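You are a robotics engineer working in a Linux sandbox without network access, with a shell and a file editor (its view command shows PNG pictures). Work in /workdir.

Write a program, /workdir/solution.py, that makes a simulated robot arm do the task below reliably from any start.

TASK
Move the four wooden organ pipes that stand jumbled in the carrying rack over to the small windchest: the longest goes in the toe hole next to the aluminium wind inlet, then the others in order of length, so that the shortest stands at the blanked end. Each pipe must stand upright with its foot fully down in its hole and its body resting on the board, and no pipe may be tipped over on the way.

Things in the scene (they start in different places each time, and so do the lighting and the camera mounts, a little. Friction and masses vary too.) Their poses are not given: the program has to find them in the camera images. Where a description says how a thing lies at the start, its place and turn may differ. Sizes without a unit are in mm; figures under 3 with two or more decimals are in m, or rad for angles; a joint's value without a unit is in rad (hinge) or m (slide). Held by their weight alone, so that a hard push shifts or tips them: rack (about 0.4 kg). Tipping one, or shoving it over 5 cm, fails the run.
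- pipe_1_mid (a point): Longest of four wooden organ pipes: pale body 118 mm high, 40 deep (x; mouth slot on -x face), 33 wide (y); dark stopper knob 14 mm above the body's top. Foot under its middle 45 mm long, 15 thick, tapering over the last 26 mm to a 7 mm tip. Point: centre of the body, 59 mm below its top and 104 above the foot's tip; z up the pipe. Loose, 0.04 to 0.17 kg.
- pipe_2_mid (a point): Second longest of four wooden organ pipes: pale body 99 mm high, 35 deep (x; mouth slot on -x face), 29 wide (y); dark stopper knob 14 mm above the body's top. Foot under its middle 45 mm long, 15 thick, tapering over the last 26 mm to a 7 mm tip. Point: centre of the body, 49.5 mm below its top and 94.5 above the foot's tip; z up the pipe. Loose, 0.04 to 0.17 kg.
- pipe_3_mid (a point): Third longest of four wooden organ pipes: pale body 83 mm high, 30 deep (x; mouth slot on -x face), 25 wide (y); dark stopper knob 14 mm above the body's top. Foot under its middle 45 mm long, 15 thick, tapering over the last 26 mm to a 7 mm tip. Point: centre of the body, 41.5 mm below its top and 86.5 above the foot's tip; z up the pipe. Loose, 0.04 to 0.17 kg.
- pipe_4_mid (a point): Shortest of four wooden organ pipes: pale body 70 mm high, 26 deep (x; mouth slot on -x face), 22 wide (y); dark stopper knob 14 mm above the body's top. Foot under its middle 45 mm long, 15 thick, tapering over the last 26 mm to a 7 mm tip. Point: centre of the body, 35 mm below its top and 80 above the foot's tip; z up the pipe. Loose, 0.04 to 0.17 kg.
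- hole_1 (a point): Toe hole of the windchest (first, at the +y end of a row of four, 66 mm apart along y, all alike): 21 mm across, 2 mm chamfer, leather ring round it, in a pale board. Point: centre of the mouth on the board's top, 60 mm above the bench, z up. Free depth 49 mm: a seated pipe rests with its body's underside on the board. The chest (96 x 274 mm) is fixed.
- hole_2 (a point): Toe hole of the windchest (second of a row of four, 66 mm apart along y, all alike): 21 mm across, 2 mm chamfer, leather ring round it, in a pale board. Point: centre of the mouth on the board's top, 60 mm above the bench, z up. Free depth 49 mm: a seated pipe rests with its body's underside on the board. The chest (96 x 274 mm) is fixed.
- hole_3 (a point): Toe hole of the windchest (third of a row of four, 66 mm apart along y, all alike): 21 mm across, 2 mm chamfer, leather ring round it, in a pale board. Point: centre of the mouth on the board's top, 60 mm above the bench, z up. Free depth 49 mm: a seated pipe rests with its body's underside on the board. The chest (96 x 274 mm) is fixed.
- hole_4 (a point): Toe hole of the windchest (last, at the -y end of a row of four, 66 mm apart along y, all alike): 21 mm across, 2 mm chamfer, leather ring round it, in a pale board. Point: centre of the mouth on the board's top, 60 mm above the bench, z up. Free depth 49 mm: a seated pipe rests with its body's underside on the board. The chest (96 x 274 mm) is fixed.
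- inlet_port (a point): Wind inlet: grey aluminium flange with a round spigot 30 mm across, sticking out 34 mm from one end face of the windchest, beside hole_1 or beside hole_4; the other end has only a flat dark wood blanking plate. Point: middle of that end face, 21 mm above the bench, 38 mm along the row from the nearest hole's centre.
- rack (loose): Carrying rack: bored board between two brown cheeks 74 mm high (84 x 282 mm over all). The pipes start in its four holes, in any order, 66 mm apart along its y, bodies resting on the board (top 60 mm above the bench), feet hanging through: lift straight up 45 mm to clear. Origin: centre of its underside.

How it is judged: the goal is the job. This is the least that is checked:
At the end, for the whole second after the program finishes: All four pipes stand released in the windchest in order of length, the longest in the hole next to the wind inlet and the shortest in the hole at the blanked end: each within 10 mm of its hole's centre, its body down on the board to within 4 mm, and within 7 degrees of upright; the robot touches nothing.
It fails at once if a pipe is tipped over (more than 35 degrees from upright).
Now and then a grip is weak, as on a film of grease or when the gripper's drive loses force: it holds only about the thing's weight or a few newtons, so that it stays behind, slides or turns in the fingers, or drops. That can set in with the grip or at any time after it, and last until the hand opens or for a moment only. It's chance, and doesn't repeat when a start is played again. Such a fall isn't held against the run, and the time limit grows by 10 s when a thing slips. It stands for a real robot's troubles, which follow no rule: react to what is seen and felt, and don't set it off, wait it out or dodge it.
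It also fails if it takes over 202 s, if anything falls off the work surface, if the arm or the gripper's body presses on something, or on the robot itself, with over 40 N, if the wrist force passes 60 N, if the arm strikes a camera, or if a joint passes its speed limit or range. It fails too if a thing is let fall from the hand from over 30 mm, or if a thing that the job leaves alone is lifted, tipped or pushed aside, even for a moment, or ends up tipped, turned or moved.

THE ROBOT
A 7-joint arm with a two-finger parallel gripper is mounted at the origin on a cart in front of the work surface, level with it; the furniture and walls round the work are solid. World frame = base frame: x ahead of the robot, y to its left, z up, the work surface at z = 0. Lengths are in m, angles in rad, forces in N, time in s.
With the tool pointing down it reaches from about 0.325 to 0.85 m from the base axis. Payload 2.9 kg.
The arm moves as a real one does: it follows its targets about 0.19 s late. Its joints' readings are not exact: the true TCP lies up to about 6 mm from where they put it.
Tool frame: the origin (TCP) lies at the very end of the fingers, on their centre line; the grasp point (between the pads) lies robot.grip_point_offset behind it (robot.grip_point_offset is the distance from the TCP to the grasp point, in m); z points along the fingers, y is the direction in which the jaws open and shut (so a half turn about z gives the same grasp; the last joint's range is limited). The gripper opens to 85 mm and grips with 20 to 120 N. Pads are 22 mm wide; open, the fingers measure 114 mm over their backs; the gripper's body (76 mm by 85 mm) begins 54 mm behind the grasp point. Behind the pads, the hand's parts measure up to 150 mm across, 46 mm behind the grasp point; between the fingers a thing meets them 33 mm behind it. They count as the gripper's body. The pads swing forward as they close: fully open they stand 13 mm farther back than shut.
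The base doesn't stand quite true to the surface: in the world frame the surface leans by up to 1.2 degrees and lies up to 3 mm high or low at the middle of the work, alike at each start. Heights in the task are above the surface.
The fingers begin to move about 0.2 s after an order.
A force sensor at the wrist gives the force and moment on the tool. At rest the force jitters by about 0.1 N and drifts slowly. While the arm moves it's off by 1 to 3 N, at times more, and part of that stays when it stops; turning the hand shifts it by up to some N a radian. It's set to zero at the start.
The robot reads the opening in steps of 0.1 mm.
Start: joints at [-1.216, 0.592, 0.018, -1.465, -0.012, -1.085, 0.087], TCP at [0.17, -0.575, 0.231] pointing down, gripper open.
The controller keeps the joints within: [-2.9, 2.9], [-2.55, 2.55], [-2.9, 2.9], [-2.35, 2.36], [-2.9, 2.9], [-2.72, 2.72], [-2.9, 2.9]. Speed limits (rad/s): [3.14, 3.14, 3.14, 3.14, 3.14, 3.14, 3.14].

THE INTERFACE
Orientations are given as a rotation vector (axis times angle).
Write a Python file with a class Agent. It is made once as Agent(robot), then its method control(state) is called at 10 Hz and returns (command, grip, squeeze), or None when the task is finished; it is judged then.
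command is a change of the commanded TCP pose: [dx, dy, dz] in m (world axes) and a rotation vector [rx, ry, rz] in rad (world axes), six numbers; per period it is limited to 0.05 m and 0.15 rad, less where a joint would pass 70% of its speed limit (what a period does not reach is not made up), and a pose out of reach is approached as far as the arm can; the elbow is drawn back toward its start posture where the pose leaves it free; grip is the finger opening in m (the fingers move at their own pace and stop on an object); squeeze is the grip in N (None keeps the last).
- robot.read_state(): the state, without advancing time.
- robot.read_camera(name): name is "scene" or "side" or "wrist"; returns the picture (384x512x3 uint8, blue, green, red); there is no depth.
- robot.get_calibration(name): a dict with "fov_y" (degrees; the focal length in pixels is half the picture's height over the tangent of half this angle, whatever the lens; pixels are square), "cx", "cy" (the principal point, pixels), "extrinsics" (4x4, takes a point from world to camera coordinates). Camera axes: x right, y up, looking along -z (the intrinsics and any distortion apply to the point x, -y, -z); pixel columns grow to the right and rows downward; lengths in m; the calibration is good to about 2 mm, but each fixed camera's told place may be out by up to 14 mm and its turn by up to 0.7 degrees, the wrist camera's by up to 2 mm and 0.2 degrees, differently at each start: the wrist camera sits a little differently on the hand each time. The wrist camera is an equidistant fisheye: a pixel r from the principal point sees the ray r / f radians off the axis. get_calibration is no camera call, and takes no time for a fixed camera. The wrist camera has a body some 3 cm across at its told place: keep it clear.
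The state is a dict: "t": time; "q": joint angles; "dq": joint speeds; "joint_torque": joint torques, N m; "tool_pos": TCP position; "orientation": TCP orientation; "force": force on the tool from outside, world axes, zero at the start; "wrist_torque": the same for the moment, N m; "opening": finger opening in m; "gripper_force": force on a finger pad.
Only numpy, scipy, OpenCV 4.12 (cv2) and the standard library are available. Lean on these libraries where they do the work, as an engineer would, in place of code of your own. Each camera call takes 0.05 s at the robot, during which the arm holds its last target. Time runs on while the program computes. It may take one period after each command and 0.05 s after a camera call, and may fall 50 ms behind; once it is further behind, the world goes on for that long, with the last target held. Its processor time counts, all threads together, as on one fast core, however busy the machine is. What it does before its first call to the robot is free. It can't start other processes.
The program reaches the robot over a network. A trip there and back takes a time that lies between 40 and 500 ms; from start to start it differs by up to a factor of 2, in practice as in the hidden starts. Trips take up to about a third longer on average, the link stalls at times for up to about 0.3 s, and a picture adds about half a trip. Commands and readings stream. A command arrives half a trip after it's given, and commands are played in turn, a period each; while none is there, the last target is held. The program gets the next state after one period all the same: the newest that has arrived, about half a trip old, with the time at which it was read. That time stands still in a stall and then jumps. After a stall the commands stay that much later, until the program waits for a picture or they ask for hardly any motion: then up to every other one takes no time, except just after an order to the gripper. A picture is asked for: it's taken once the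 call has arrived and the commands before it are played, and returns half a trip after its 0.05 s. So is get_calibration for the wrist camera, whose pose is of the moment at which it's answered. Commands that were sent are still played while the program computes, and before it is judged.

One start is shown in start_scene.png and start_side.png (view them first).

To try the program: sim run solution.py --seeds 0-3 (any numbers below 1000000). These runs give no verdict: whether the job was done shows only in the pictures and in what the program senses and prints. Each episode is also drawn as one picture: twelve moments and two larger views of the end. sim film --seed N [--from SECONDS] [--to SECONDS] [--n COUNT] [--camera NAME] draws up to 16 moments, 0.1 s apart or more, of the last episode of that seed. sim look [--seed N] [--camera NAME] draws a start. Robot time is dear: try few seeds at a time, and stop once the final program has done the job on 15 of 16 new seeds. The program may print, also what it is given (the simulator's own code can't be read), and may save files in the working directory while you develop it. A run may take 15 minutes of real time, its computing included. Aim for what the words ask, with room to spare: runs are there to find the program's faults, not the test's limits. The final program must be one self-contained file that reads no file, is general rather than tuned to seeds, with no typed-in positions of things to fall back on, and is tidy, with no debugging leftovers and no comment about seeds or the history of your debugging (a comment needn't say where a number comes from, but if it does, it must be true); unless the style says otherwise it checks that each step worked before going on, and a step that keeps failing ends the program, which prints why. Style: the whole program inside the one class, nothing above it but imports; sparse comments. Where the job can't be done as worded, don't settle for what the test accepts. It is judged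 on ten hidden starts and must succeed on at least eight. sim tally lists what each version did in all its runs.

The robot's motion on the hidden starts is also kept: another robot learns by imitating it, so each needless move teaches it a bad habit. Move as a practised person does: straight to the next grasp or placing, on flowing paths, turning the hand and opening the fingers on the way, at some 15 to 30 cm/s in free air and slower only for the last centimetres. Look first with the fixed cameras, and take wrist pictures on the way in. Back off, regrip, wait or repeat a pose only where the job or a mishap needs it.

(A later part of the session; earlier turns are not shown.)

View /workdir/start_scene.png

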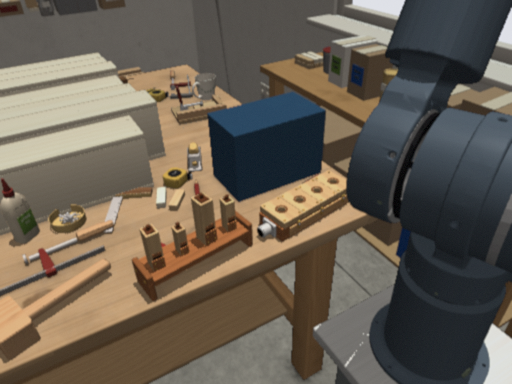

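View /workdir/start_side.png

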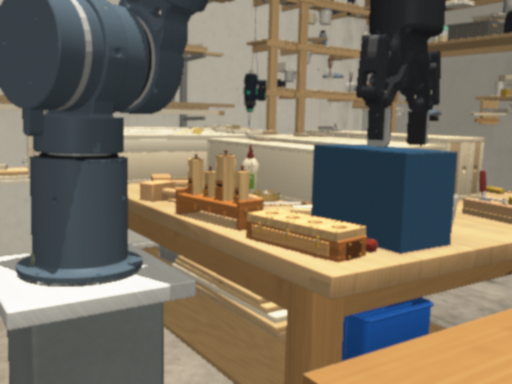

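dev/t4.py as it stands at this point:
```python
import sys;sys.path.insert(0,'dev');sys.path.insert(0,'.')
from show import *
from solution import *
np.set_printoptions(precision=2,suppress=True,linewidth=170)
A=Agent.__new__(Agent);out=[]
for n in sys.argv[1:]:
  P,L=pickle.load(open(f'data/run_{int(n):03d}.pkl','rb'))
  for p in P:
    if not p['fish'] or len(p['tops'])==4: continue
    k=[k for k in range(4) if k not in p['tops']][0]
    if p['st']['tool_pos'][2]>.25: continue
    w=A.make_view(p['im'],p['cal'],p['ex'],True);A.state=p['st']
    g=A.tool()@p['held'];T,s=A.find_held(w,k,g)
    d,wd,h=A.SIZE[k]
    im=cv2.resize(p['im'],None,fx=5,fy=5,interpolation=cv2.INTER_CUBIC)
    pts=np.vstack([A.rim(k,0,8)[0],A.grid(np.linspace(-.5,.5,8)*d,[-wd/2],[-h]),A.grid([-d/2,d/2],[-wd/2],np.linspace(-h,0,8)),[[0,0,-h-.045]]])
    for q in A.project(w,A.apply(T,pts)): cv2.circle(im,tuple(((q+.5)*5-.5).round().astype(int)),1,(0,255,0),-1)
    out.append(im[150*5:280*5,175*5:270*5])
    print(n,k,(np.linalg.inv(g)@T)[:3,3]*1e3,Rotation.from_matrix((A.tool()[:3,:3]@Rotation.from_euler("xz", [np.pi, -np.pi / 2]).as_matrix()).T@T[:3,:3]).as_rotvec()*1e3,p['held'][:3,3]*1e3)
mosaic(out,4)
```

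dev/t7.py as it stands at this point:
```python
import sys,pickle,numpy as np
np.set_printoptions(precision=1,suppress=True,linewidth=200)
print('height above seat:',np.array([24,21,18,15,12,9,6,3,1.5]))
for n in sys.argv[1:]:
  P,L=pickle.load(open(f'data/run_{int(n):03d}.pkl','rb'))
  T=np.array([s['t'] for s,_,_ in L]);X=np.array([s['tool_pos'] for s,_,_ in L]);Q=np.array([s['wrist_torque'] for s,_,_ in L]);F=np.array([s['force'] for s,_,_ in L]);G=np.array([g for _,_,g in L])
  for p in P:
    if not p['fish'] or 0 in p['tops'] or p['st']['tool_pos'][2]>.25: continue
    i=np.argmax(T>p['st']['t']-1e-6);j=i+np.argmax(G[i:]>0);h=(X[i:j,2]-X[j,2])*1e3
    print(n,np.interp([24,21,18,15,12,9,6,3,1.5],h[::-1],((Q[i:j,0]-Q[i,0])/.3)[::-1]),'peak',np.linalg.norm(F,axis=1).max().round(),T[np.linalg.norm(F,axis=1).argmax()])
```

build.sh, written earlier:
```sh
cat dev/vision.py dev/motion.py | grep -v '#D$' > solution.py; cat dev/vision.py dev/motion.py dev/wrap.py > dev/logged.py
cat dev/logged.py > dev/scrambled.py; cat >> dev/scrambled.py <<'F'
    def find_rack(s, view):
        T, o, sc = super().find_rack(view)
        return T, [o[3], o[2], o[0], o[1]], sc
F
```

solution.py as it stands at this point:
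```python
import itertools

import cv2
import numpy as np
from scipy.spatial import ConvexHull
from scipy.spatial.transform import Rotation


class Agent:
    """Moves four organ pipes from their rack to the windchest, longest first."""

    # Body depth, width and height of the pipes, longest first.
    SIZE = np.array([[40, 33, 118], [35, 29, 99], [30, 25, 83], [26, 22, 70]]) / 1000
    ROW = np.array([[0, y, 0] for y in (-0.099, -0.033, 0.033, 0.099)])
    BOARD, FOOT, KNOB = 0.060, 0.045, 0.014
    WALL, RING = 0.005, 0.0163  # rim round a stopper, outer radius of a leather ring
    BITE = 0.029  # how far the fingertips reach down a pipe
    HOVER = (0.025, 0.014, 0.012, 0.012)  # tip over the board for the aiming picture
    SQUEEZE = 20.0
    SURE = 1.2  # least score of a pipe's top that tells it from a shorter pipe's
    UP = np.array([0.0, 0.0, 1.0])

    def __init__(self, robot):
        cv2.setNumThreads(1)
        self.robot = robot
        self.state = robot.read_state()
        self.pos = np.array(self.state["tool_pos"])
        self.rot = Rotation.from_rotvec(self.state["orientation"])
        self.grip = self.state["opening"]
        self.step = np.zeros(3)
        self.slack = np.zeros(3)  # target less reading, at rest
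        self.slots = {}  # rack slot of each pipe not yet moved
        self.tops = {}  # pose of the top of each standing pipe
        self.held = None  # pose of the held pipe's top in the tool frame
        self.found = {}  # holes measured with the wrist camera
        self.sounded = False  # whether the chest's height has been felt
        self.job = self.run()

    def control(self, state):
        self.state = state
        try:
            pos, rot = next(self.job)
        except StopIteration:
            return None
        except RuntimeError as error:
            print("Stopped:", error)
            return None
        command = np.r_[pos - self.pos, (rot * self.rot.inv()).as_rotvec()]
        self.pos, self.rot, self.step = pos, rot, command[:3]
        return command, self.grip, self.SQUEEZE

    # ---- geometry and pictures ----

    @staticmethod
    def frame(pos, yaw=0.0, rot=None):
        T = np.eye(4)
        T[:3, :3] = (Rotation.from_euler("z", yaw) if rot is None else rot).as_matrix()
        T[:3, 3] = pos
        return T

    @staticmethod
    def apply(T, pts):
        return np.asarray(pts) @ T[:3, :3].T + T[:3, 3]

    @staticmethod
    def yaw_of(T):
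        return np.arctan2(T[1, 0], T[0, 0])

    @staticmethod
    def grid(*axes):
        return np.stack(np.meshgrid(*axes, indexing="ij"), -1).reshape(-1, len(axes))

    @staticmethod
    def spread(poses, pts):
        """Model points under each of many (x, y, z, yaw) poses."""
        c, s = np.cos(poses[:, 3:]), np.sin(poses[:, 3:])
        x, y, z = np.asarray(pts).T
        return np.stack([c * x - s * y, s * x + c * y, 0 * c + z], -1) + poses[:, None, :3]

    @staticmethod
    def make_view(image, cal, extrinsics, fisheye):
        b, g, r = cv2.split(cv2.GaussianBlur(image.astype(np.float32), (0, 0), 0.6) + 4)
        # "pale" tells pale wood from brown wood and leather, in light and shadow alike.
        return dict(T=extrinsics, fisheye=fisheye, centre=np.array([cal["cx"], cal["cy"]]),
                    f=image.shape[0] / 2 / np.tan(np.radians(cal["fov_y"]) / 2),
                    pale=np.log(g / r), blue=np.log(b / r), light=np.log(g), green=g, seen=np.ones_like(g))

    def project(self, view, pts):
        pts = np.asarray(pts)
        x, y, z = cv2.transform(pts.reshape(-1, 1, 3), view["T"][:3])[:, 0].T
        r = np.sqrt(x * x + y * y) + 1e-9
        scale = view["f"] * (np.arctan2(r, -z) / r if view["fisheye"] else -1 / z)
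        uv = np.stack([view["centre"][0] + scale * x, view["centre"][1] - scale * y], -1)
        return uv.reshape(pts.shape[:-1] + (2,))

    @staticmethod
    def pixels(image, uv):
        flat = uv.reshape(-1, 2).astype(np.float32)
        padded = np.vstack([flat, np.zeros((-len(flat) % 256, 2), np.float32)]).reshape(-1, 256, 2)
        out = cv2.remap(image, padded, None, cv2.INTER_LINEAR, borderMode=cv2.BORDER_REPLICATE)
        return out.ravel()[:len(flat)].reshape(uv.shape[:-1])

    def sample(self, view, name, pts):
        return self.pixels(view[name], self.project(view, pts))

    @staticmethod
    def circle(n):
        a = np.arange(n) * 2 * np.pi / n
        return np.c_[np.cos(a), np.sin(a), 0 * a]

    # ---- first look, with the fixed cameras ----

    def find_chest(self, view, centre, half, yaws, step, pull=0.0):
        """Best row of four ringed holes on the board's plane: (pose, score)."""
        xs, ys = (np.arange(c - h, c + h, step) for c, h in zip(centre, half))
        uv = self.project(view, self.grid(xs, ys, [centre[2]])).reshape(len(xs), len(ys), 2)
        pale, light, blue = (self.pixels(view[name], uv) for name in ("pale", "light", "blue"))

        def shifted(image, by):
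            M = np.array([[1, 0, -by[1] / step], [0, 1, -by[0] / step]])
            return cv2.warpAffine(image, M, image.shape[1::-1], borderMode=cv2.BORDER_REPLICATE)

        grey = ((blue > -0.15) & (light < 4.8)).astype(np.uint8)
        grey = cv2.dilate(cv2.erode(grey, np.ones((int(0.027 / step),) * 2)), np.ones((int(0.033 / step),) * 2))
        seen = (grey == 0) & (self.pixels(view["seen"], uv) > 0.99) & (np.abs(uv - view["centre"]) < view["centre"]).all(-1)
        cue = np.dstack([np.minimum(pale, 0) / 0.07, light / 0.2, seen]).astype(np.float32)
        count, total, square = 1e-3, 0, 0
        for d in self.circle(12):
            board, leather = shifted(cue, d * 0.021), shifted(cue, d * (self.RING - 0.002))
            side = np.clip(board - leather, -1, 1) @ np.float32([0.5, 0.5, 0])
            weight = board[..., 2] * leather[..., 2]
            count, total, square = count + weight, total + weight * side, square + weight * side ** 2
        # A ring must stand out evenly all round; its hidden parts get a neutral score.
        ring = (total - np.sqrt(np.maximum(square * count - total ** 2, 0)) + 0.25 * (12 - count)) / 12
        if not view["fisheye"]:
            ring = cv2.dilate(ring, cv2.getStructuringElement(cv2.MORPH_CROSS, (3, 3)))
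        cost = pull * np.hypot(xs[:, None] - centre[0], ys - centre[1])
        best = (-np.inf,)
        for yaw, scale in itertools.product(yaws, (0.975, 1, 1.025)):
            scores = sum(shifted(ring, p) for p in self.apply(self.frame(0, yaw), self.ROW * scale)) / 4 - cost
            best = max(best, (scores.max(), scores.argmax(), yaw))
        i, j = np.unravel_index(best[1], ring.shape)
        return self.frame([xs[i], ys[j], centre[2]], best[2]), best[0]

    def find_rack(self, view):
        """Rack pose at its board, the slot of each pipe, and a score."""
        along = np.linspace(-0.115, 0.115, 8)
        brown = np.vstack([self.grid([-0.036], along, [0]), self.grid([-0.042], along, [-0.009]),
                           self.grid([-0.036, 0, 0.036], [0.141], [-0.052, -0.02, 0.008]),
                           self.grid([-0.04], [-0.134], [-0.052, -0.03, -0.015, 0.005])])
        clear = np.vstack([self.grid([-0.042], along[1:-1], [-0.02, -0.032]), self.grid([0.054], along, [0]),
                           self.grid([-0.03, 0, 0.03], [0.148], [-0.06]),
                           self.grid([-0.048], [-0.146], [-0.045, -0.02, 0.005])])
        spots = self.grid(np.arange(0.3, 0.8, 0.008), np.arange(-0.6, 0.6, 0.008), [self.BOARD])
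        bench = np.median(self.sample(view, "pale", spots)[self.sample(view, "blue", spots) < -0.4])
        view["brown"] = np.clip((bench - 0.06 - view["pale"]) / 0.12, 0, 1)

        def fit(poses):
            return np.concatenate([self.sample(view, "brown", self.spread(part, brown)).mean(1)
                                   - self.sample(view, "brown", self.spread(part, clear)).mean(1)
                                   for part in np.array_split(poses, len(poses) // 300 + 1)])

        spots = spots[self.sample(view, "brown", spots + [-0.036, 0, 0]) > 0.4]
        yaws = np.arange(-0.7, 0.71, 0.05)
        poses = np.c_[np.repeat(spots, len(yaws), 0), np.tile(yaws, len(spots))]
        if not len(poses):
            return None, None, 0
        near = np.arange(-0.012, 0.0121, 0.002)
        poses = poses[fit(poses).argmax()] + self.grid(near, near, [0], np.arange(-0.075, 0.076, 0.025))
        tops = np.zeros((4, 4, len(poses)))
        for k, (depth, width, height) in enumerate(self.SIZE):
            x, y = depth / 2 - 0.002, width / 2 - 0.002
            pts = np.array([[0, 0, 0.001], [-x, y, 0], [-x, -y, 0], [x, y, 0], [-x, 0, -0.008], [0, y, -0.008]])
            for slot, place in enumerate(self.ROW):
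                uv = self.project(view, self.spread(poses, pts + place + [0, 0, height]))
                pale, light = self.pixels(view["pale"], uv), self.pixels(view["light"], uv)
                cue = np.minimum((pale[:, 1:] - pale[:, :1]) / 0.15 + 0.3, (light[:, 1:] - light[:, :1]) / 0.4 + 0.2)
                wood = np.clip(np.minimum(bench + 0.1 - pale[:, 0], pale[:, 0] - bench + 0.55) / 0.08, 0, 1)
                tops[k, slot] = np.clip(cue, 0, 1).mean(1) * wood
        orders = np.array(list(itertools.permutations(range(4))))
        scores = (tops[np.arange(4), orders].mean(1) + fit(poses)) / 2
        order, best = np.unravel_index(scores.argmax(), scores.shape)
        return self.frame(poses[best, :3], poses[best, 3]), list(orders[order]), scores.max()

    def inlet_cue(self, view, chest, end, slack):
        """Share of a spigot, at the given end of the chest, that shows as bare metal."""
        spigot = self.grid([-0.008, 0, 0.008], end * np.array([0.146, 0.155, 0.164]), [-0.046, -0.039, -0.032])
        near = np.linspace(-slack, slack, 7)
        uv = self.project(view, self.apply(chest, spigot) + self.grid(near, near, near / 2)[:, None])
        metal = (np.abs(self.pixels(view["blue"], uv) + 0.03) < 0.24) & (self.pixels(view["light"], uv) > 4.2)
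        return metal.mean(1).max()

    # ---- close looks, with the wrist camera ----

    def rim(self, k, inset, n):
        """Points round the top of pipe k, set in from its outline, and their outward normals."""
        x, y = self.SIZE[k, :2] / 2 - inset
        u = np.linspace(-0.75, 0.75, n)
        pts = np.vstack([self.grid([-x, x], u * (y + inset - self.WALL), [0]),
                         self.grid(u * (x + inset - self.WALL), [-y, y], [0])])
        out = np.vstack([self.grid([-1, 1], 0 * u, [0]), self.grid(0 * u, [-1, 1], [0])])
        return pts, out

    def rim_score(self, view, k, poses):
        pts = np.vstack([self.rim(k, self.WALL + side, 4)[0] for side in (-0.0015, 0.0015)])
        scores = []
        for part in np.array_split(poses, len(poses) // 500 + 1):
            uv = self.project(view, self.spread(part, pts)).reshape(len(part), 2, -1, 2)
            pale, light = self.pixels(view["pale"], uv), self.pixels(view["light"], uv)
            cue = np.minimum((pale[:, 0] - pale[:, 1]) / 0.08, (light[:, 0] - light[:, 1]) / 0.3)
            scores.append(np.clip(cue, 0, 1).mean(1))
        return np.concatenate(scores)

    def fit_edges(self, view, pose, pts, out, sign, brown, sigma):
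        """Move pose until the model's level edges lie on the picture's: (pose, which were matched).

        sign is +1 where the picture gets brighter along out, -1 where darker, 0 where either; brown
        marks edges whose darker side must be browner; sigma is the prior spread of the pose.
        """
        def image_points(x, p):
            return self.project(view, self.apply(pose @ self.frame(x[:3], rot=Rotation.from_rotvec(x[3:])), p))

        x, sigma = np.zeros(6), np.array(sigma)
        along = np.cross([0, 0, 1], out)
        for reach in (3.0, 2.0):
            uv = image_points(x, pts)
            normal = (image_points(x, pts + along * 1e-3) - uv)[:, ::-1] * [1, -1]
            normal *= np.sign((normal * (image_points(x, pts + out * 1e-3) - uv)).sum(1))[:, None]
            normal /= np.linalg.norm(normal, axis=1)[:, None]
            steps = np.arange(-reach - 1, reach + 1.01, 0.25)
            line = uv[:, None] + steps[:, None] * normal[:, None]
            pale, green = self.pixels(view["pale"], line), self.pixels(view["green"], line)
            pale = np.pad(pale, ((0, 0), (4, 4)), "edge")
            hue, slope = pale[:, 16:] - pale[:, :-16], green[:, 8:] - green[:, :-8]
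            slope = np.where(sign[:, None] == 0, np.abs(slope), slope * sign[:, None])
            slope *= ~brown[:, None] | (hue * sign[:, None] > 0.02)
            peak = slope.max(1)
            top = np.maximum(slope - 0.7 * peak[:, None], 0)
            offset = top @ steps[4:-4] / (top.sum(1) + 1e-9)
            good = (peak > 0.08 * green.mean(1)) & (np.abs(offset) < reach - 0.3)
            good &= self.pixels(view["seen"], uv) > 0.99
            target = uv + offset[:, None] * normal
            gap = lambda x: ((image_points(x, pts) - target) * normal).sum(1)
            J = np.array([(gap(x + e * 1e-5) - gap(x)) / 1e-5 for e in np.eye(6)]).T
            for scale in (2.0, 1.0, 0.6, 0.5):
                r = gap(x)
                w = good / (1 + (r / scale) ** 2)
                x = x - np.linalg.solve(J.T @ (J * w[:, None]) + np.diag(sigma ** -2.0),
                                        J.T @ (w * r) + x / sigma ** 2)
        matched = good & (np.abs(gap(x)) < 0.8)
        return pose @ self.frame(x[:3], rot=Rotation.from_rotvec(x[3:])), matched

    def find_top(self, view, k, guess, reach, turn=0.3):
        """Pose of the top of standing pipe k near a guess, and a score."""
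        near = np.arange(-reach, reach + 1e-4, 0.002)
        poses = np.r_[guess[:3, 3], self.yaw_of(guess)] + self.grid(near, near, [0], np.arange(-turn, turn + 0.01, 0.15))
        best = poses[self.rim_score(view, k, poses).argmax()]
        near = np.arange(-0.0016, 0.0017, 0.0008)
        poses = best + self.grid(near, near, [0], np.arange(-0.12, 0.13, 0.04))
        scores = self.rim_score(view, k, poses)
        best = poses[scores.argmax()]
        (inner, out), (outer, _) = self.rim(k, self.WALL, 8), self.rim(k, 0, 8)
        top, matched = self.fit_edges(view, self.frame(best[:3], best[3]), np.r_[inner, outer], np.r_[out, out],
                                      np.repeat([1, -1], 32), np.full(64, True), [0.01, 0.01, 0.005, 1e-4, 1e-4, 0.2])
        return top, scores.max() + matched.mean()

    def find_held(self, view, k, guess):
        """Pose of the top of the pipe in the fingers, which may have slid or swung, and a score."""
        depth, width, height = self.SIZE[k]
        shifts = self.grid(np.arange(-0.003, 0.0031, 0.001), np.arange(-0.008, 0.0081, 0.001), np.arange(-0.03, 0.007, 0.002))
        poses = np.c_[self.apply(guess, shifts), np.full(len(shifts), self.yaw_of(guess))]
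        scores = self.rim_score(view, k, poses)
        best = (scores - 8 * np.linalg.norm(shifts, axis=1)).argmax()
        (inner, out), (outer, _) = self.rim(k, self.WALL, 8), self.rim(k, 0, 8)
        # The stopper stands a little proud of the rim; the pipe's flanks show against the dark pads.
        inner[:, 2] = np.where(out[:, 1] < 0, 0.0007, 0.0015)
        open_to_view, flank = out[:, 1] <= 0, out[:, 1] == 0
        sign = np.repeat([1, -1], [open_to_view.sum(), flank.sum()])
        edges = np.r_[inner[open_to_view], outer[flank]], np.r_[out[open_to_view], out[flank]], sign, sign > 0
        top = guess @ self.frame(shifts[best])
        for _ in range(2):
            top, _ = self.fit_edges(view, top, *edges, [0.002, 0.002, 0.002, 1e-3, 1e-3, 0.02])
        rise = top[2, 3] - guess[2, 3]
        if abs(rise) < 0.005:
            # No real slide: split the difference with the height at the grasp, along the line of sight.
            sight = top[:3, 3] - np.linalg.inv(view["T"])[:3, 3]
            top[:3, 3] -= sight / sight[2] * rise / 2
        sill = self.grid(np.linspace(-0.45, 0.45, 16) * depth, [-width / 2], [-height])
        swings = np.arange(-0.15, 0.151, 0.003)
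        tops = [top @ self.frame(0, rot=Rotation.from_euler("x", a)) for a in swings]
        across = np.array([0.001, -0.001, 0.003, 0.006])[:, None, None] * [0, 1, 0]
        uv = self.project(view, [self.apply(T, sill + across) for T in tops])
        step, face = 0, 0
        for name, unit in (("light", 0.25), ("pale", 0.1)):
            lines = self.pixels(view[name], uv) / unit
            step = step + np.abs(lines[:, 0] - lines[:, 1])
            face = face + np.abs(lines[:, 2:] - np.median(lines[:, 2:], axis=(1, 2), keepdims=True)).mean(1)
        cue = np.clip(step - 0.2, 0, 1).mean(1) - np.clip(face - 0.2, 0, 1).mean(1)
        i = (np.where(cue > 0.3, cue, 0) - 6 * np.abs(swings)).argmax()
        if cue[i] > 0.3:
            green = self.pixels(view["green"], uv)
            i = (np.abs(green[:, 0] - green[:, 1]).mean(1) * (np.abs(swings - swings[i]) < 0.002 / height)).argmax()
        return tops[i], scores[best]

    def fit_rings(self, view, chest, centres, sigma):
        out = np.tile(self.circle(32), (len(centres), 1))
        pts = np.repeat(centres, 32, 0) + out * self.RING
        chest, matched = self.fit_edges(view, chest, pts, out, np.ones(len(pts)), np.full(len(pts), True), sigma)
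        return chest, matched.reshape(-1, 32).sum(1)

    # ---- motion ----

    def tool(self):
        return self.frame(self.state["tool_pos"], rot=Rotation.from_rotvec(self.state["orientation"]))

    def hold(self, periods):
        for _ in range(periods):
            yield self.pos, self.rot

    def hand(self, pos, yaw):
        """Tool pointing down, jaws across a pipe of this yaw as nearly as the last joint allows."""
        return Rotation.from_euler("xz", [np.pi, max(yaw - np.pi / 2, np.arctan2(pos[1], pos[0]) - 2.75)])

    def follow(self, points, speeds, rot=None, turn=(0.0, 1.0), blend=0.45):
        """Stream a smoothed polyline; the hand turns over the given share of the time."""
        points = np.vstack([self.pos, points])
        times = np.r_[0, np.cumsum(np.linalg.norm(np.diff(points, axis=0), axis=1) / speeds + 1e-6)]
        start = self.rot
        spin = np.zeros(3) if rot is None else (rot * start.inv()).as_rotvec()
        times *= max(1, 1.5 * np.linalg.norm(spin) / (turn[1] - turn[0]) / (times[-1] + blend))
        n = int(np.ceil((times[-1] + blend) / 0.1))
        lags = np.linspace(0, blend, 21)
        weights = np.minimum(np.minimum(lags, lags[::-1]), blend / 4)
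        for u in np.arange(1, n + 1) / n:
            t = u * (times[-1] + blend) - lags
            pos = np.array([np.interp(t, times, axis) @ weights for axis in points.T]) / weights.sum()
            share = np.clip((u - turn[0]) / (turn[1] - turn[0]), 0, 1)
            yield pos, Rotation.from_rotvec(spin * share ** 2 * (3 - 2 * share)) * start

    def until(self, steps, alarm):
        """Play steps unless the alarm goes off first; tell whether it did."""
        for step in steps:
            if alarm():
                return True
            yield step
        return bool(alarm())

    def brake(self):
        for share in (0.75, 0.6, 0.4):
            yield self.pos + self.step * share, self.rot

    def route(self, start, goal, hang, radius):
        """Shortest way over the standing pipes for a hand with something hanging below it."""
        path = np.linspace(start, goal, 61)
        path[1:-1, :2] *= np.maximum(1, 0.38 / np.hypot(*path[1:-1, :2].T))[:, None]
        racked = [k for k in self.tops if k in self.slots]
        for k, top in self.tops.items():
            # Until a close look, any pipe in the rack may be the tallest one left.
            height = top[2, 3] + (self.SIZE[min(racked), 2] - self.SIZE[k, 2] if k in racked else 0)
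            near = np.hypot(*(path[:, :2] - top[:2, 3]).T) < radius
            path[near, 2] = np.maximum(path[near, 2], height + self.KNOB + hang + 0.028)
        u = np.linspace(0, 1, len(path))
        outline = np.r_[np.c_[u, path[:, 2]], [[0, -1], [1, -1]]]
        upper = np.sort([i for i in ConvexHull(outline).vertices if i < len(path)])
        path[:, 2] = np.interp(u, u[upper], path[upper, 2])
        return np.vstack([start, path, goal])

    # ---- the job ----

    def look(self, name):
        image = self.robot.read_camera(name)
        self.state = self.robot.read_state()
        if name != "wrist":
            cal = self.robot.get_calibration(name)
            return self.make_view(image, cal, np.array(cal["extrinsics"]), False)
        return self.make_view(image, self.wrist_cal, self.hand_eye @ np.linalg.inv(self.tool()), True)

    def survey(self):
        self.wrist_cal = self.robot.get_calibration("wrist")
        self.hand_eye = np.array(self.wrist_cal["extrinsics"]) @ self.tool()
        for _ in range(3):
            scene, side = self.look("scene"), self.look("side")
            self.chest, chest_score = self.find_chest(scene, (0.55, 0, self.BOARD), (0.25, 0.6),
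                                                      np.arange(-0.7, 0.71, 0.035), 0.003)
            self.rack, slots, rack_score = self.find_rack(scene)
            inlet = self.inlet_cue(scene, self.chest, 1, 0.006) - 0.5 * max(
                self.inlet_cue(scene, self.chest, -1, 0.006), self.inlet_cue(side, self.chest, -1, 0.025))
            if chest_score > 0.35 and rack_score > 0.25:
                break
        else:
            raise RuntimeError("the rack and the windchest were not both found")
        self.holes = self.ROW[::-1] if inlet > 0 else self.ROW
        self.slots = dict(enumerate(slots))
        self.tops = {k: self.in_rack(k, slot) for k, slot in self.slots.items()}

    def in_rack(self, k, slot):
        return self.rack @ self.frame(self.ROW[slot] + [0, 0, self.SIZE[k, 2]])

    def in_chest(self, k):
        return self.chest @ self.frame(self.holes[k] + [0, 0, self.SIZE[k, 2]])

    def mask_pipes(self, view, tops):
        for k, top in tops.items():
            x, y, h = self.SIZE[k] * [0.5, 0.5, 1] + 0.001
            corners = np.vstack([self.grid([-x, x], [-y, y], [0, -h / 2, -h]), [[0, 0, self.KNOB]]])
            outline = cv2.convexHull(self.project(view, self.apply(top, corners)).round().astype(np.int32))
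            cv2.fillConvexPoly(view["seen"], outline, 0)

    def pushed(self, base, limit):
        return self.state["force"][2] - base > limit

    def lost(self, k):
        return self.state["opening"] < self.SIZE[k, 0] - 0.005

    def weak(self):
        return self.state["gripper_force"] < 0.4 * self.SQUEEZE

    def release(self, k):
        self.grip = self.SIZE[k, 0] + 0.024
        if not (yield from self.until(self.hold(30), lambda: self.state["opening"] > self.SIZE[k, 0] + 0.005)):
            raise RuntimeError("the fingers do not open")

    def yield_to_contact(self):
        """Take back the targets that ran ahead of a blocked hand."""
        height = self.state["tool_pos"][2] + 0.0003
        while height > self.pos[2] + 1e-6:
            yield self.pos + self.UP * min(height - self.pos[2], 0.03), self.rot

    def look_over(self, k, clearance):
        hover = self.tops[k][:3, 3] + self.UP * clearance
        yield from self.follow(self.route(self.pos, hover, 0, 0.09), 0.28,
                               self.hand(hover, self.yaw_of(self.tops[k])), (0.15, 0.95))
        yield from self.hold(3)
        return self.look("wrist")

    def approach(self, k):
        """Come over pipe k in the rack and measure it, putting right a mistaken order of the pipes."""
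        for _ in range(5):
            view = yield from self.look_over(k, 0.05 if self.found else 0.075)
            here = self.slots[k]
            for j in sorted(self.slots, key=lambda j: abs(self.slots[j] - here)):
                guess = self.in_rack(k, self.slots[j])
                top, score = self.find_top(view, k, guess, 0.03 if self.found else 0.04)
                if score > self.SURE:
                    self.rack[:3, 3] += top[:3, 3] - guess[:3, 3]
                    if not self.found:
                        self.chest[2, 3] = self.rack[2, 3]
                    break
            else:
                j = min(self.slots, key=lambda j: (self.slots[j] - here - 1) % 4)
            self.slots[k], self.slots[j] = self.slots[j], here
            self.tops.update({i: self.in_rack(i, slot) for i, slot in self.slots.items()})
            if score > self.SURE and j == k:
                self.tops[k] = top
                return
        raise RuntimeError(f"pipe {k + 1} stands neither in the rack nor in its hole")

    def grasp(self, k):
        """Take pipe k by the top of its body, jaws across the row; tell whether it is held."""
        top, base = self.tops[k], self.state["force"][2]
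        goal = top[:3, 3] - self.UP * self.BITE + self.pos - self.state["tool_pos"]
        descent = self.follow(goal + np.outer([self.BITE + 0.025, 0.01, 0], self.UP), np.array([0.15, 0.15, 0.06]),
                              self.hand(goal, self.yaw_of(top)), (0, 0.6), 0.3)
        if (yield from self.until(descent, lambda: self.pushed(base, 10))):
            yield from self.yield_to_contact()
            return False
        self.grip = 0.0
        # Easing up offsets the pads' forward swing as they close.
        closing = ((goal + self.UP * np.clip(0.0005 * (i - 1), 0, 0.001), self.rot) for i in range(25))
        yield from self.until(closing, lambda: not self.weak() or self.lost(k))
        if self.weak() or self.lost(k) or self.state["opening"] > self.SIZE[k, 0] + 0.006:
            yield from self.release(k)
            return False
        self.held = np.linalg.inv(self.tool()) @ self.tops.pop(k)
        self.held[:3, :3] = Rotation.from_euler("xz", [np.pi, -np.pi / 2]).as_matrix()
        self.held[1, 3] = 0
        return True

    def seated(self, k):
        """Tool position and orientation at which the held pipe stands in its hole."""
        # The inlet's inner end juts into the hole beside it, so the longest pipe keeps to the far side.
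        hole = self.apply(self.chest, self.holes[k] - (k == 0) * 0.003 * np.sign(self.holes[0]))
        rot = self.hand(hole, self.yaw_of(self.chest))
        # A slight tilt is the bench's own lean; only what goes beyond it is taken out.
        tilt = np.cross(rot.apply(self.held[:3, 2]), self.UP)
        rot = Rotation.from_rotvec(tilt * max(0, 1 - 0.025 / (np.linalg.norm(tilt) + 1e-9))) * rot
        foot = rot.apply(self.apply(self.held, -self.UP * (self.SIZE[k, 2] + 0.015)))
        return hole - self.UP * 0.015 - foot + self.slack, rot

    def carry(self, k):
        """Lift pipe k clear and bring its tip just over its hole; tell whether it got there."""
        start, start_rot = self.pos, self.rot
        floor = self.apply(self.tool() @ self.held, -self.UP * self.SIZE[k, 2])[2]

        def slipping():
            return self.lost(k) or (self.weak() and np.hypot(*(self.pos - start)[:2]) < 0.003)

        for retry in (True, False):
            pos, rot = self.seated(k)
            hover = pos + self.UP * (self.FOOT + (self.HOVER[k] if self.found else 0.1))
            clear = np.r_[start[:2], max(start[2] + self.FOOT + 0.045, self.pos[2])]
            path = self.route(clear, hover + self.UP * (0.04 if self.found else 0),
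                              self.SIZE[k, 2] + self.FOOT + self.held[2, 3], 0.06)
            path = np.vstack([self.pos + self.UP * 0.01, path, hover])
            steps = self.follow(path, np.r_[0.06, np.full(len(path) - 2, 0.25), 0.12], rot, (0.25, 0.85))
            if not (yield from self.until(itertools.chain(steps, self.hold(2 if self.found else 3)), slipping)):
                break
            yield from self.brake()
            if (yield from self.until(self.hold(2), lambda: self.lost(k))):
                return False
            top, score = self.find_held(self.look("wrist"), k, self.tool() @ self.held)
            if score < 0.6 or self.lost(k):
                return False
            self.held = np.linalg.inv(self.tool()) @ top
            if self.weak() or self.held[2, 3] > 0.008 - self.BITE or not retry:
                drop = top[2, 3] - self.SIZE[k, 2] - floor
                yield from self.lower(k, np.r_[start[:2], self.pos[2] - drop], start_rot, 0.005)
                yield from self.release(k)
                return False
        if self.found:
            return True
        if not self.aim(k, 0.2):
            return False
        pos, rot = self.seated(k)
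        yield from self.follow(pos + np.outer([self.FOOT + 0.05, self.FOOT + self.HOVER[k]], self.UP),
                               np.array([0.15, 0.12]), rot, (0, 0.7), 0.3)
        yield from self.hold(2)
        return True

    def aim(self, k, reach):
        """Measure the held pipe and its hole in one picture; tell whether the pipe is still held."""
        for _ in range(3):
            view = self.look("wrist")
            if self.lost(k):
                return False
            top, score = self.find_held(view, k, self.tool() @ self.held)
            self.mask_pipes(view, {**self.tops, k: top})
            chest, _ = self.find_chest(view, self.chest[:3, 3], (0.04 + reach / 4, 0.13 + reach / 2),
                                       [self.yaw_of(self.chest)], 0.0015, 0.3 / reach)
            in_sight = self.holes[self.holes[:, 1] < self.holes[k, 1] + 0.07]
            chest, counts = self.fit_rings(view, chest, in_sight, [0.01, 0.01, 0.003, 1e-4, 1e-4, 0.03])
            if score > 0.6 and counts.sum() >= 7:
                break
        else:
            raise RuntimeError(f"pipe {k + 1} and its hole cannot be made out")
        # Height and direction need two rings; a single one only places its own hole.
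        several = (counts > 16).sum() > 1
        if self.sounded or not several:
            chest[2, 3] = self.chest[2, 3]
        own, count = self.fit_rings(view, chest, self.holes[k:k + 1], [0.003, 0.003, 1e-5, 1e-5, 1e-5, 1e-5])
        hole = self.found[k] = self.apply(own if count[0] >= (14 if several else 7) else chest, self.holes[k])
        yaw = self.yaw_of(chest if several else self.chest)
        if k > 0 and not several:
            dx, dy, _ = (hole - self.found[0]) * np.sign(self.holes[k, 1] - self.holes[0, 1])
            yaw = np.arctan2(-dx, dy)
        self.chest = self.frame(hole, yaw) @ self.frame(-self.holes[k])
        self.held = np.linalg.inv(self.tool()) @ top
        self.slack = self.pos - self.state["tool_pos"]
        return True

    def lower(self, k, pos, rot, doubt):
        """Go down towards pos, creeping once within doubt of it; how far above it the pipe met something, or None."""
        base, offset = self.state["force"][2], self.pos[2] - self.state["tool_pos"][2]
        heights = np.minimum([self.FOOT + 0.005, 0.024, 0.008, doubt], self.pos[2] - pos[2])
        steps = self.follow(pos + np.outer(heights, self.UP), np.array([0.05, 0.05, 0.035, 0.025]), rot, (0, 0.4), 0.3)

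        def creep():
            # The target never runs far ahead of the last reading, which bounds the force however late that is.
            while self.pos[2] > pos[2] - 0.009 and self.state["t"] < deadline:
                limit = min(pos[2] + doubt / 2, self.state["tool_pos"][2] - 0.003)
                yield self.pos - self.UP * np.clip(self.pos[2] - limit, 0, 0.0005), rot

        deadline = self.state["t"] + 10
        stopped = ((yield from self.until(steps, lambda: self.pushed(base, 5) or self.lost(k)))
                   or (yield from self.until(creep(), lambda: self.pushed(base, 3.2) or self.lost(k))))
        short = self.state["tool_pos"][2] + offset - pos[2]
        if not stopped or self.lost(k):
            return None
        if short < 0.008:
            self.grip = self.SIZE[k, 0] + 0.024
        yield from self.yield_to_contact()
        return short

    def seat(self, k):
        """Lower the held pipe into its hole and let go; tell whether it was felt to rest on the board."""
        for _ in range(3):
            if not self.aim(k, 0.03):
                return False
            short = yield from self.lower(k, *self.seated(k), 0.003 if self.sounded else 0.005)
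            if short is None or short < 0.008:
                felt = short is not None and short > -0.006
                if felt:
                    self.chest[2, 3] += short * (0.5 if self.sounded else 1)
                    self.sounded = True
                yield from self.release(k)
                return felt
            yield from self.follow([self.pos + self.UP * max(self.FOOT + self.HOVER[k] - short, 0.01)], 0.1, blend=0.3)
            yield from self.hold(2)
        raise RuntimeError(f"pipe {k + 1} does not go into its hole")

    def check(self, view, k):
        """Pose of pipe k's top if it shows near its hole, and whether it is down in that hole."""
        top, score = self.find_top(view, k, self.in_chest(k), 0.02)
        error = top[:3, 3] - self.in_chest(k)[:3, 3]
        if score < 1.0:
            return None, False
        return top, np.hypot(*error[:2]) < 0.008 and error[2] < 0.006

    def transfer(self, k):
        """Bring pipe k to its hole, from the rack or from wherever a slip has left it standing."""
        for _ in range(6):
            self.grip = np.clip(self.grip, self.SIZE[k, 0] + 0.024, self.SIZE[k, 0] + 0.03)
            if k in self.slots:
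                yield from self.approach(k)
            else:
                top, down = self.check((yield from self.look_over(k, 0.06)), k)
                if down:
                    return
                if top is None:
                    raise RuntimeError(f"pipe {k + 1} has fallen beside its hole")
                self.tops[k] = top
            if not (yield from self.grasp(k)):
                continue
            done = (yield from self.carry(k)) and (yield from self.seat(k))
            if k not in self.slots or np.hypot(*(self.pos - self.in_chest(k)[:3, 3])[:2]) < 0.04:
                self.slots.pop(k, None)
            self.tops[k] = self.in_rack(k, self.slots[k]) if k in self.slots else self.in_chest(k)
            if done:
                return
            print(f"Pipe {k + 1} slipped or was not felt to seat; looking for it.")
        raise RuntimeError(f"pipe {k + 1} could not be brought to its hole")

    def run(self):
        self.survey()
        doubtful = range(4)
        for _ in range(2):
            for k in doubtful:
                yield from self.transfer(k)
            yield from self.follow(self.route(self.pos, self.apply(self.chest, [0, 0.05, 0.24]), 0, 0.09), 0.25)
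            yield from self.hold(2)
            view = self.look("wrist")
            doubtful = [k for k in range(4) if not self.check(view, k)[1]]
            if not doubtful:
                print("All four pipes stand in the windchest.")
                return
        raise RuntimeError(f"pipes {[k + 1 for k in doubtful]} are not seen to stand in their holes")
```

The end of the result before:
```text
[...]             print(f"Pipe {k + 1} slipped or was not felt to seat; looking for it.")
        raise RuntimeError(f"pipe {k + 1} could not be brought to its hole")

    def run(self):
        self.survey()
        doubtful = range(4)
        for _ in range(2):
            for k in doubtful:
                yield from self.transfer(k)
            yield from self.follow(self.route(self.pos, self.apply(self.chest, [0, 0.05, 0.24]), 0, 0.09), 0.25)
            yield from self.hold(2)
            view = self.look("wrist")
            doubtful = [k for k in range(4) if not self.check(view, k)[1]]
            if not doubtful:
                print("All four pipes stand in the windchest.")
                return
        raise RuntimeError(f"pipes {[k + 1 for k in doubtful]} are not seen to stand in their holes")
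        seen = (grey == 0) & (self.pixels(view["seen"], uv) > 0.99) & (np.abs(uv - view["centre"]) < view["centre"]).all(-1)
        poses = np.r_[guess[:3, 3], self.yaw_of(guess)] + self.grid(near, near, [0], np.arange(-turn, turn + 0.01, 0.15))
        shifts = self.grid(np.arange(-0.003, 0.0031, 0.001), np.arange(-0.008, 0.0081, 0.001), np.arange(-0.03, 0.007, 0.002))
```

```bash
cd /workdir; python3 - <<'E'
def rep(a,b):
    global s
    assert a in s,a
    s=s.replace(a,b)
s=open('dev/vision.py').read()
rep('''        seen = (grey == 0) & (self.pixels(view["seen"], uv) > 0.99) & (np.abs(uv - view["centre"]) < view["centre"]).all(-1)
''','''        seen = (grey == 0) & (self.pixels(view["seen"], uv) > 0.99)
        seen &= (np.abs(uv - view["centre"]) < view["centre"]).all(-1)
''')
rep('        grey = ((blue','        # Wide grey patches are the robot, standing in the way.\n        grey = ((blue')
rep('reach, turn=0.3):','reach):')
rep('np.arange(-turn, turn + 0.01, 0.15)','np.linspace(-0.3, 0.3, 5)')
rep('self.grid(np.arange(-0.003, 0.0031, 0.001), np.arange(-0.008, 0.0081, 0.001), np.arange(-0.03, 0.007, 0.002))','self.grid(range(-3, 4), range(-8, 9), range(-30, 7, 2)) / 1000')
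rep('''-1 where darker, 0 where either; brown
        marks edges whose darker side must be browner; sigma''','''-1 where darker; brown marks edges
        whose darker side must also be browner; sigma''')
rep('''            hue, slope = pale[:, 16:] - pale[:, :-16], green[:, 8:] - green[:, :-8]
            slope = np.where(sign[:, None] == 0, np.abs(slope), slope * sign[:, None])
            slope *= ~brown[:, None] | (hue * sign[:, None] > 0.02)
''','''            hue = (pale[:, 16:] - pale[:, :-16]) * sign[:, None]
            slope = (green[:, 8:] - green[:, :-8]) * sign[:, None] * (~brown[:, None] | (hue > 0.02))
''')
rep('''            gap = lambda x: ((image_points(x, pts) - target) * normal).sum(1)
''','')
rep('''        x, sigma = np.zeros(6), np.array(sigma)
''','''        def gap(x):
            return ((image_points(x, pts) - target) * normal).sum(1)

        x, sigma = np.zeros(6), np.array(sigma)
''')
rep("        sill = self.grid(","        # The body's lower edge tells the swing about the jaws' axis.\n        sill = self.grid(")
rep('''    def fit_rings(self, view, chest, centres, sigma):
''','''    def fit_rings(self, view, chest, centres, sigma):
        """Chest pose fitted to the given holes' rings, and the points matched on each."""
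''')
open('dev/vision.py','w').write(s)
s=open('dev/motion.py').read()
rep('''        yield from self.until(closing, lambda: not self.weak() or self.lost(k))
''','''        yield from self.until(closing, lambda: not self.weak() or self.state["opening"] < self.SIZE[k, 0] + 0.002)
        yield from self.until(self.hold(3), lambda: not self.weak())
''')
rep('''        path[1:-1, :2] *= np''','''        # Bow out round the arm's base.
        path[1:-1, :2] *= np''')
rep('''        """Go down towards pos, creeping once within doubt of it; how far above it the pipe met something, or None."""''','''        """Go down to pos, creeping once within doubt of it: height above pos at contact, or None."""''')
open('dev/motion.py','w').write(s)
E
sh dev/build.sh; awk 'length>120' solution.py; sed -n 262,378p solution.py; python3 dev/t4.py 15; sim run dev/logged.py --seeds 103 | grep -v '^    top\|grip 0'; python3 dev/t7.py 16
```

```text
        poses = best + self.grid(near, near, [0], np.arange(-0.12, 0.13, 0.04))
        scores = self.rim_score(view, k, poses)
        best = poses[scores.argmax()]
        (inner, out), (outer, _) = self.rim(k, self.WALL, 8), self.rim(k, 0, 8)
        top, matched = self.fit_edges(view, self.frame(best[:3], best[3]), np.r_[inner, outer], np.r_[out, out],
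                                      np.repeat([1, -1], 32), np.full(64, True), [0.01, 0.01, 0.005, 1e-4, 1e-4, 0.2])
        return top, scores.max() + matched.mean()

    def find_held(self, view, k, guess):
        """Pose of the top of the pipe in the fingers, which may have slid or swung, and a score."""
        depth, width, height = self.SIZE[k]
        shifts = self.grid(range(-3, 4), range(-8, 9), range(-30, 7, 2)) / 1000
        poses = np.c_[self.apply(guess, shifts), np.full(len(shifts), self.yaw_of(guess))]
        scores = self.rim_score(view, k, poses)
        best = (scores - 8 * np.linalg.norm(shifts, axis=1)).argmax()
        (inner, out), (outer, _) = self.rim(k, self.WALL, 8), self.rim(k, 0, 8)
        # The stopper stands a little proud of the rim; the pipe's flanks show against the dark pads.
        inner[:, 2] = np.where(out[:, 1] < 0, 0.0007, 0.0015)
        open_to_view, flank = out[:, 1] <= 0, out[:, 1] == 0
        sign = np.repeat([1, -1], [open_to_view.sum(), flank.sum()])
        edges = np.r_[inner[open_to_view], outer[flank]], np.r_[out[open_to_view], out[flank]], sign, sign > 0
        top = guess @ self.frame(shifts[best])
        for _ in range(2):
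            top, _ = self.fit_edges(view, top, *edges, [0.002, 0.002, 0.002, 1e-3, 1e-3, 0.02])
        rise = top[2, 3] - guess[2, 3]
        if abs(rise) < 0.005:
            # No real slide: split the difference with the height at the grasp, along the line of sight.
            sight = top[:3, 3] - np.linalg.inv(view["T"])[:3, 3]
            top[:3, 3] -= sight / sight[2] * rise / 2
        # The body's lower edge tells the swing about the jaws' axis.
        sill = self.grid(np.linspace(-0.45, 0.45, 16) * depth, [-width / 2], [-height])
        swings = np.arange(-0.15, 0.151, 0.003)
        tops = [top @ self.frame(0, rot=Rotation.from_euler("x", a)) for a in swings]
        across = np.array([0.001, -0.001, 0.003, 0.006])[:, None, None] * [0, 1, 0]
        uv = self.project(view, [self.apply(T, sill + across) for T in tops])
        step, face = 0, 0
        for name, unit in (("light", 0.25), ("pale", 0.1)):
            lines = self.pixels(view[name], uv) / unit
            step = step + np.abs(lines[:, 0] - lines[:, 1])
            face = face + np.abs(lines[:, 2:] - np.median(lines[:, 2:], axis=(1, 2), keepdims=True)).mean(1)
        cue = np.clip(step - 0.2, 0, 1).mean(1) - np.clip(face - 0.2, 0, 1).mean(1)
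        i = (np.where(cue > 0.3, cue, 0) - 6 * np.abs(swings)).argmax()
        if cue[i] > 0.3:
            green = self.pixels(view["green"], uv)
            i = (np.abs(green[:, 0] - green[:, 1]).mean(1) * (np.abs(swings - swings[i]) < 0.002 / height)).argmax()
        return tops[i], scores[best]

    def fit_rings(self, view, chest, centres, sigma):
        """Chest pose fitted to the given holes' rings, and the points matched on each."""
        out = np.tile(self.circle(32), (len(centres), 1))
        pts = np.repeat(centres, 32, 0) + out * self.RING
        chest, matched = self.fit_edges(view, chest, pts, out, np.ones(len(pts)), np.full(len(pts), True), sigma)
        return chest, matched.reshape(-1, 32).sum(1)

    # ---- motion ----

    def tool(self):
        return self.frame(self.state["tool_pos"], rot=Rotation.from_rotvec(self.state["orientation"]))

    def hold(self, periods):
        for _ in range(periods):
            yield self.pos, self.rot

    def hand(self, pos, yaw):
        """Tool pointing down, jaws across a pipe of this yaw as nearly as the last joint allows."""
        return Rotation.from_euler("xz", [np.pi, max(yaw - np.pi / 2, np.arctan2(pos[1], pos[0]) - 2.75)])

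    def follow(self, points, speeds, rot=None, turn=(0.0, 1.0), blend=0.45):
        """Stream a smoothed polyline; the hand turns over the given share of the time."""
        points = np.vstack([self.pos, points])
        times = np.r_[0, np.cumsum(np.linalg.norm(np.diff(points, axis=0), axis=1) / speeds + 1e-6)]
        start = self.rot
        spin = np.zeros(3) if rot is None else (rot * start.inv()).as_rotvec()
        times *= max(1, 1.5 * np.linalg.norm(spin) / (turn[1] - turn[0]) / (times[-1] + blend))
        n = int(np.ceil((times[-1] + blend) / 0.1))
        lags = np.linspace(0, blend, 21)
        weights = np.minimum(np.minimum(lags, lags[::-1]), blend / 4)
        for u in np.arange(1, n + 1) / n:
            t = u * (times[-1] + blend) - lags
            pos = np.array([np.interp(t, times, axis) @ weights for axis in points.T]) / weights.sum()
            share = np.clip((u - turn[0]) / (turn[1] - turn[0]), 0, 1)
            yield pos, Rotation.from_rotvec(spin * share ** 2 * (3 - 2 * share)) * start

    def until(self, steps, alarm):
        """Play steps unless the alarm goes off first; tell whether it did."""
        for step in steps:
            if alarm():
                return True
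            yield step
        return bool(alarm())

    def brake(self):
        for share in (0.75, 0.6, 0.4):
            yield self.pos + self.step * share, self.rot

    def route(self, start, goal, hang, radius):
        """Shortest way over the standing pipes for a hand with something hanging below it."""
        path = np.linspace(start, goal, 61)
        # Bow out round the arm's base.
        path[1:-1, :2] *= np.maximum(1, 0.38 / np.hypot(*path[1:-1, :2].T))[:, None]
        racked = [k for k in self.tops if k in self.slots]
        for k, top in self.tops.items():
            # Until a close look, any pipe in the rack may be the tallest one left.
            height = top[2, 3] + (self.SIZE[min(racked), 2] - self.SIZE[k, 2] if k in racked else 0)
            near = np.hypot(*(path[:, :2] - top[:2, 3]).T) < radius
            path[near, 2] = np.maximum(path[near, 2], height + self.KNOB + hang + 0.028)
        u = np.linspace(0, 1, len(path))
        outline = np.r_[np.c_[u, path[:, 2]], [[0, -1], [1, -1]]]
        upper = np.sort([i for i in ConvexHull(outline).vertices if i < len(path)])
        path[:, 2] = np.interp(u, u[upper], path[upper, 2])
        return np.vstack([start, path, goal])

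    # ---- the job ----

    def look(self, name):
        image = self.robot.read_camera(name)
        self.state = self.robot.read_state()
15 0 [-0.01  0.05 -0.17] [12.02 -0.03  2.34] [  0.13   2.65 -29.08]
15 1 [-2.82 -1.72 -0.04] [18.01  0.03  5.61] [  0.71   0.   -30.01]
15 2 [-2.77 -1.31 -0.93] [21.01 -0.01  0.97] [  1.45   0.   -29.73]
15 3 [-2.6  -1.33 -0.23] [21.    0.03  4.33] [  2.09   0.   -29.62]
seed 103: ran (53.37 s, 0.23 s of it while the program computed)
  peaks (forces smoothed over 0.04 s; joint_speed as a share of its limit): {'wrist_N': 21.02, 'joint_speed': 0.31}
  printed:
    survey 0.80 0.88 0.96 [2 0 1 3] [ 0.447 -0.117  0.06 ] [0.516 0.248 0.06 ]
    data/run_016.pkl
    held [-0.0024 -0.0028  0.0001] 0.015 1.0 chest [ 0.0017  0.0111 -0.001 ] dyaw -0.011 [21 32 31 32]
       hole [ 0.4395 -0.0076  0.0561] [21] move [ 0.0062  0.0113 -0.1482]
    held [-0.      0.0001  0.0001] -0.003 1.0 chest [0.0006 0.0018 0.0002] dyaw 0.003 [11 32 30 11]
       hole [ 0.4398 -0.0058  0.0563] [11] move [ 0.0006  0.004  -0.069 ]
       lower True short 0.0004 [-1.3 -1.9  6.6] [-0.66  0.39 -0.01] gf 23 t 15.2
    held [-0.0026 -0.0022 -0.0003] 0.018 0.95 chest [-0.0003 -0.0011 -0.0014] dyaw -0.002 [ 0 17 32 32]
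       hole [ 0.4459 -0.0731  0.0567] [17] move [ 0.0024 -0.0023 -0.0592]
       lower True short 0.0003 [-0.5  0.   6.5] [0.06 0.23 0.  ] gf 20 t 25.4
    held [-0.0027 -0.0017 -0.0008] 0.024 0.9 chest [ 0.0005  0.0003 -0.0002] dyaw -0.000 [ 0 19 32]
       hole [ 0.4527 -0.1388  0.0568] [19] move [ 0.0033 -0.0006 -0.056 ]
       lower True short -0.0005 [-0.6  0.3  5.5] [0.09 0.18 0.  ] gf 19 t 36.5
    held [-0.0025 -0.0013 -0.0008] 0.021 0.88 chest [ 0.0004 -0.0002  0.0003] dyaw -0.000 [ 0 21]
       hole [ 0.4594 -0.2046  0.0566] [21] move [ 0.003  -0.0005 -0.0565]
       lower True short -0.0021 [-0.6  0.4  6.3] [0.14 0.21 0.  ] gf 19 t 49.3
    check 0 [ 0.0026 -0.0019  0.004 ] 1.33
    check 1 [0.0023 0.0009 0.0023] 1.35
    check 2 [0.0028 0.0002 0.0001] 1.34
    check 3 [ 0.002  -0.0014 -0.0005] 1.81
    All four pipes stand in the windchest.
seed 103 drawn, picture: /workdir/pics/film_21_103.png
1 run
height above seat: [24.  21.  18.  15.  12.   9.   6.   3.   1.5]
16 [ 0.   0.  -0.  -0.4 -1.1 -1.7 -1.8 -2.4 -2.6] peak 22.0 15.4917
```

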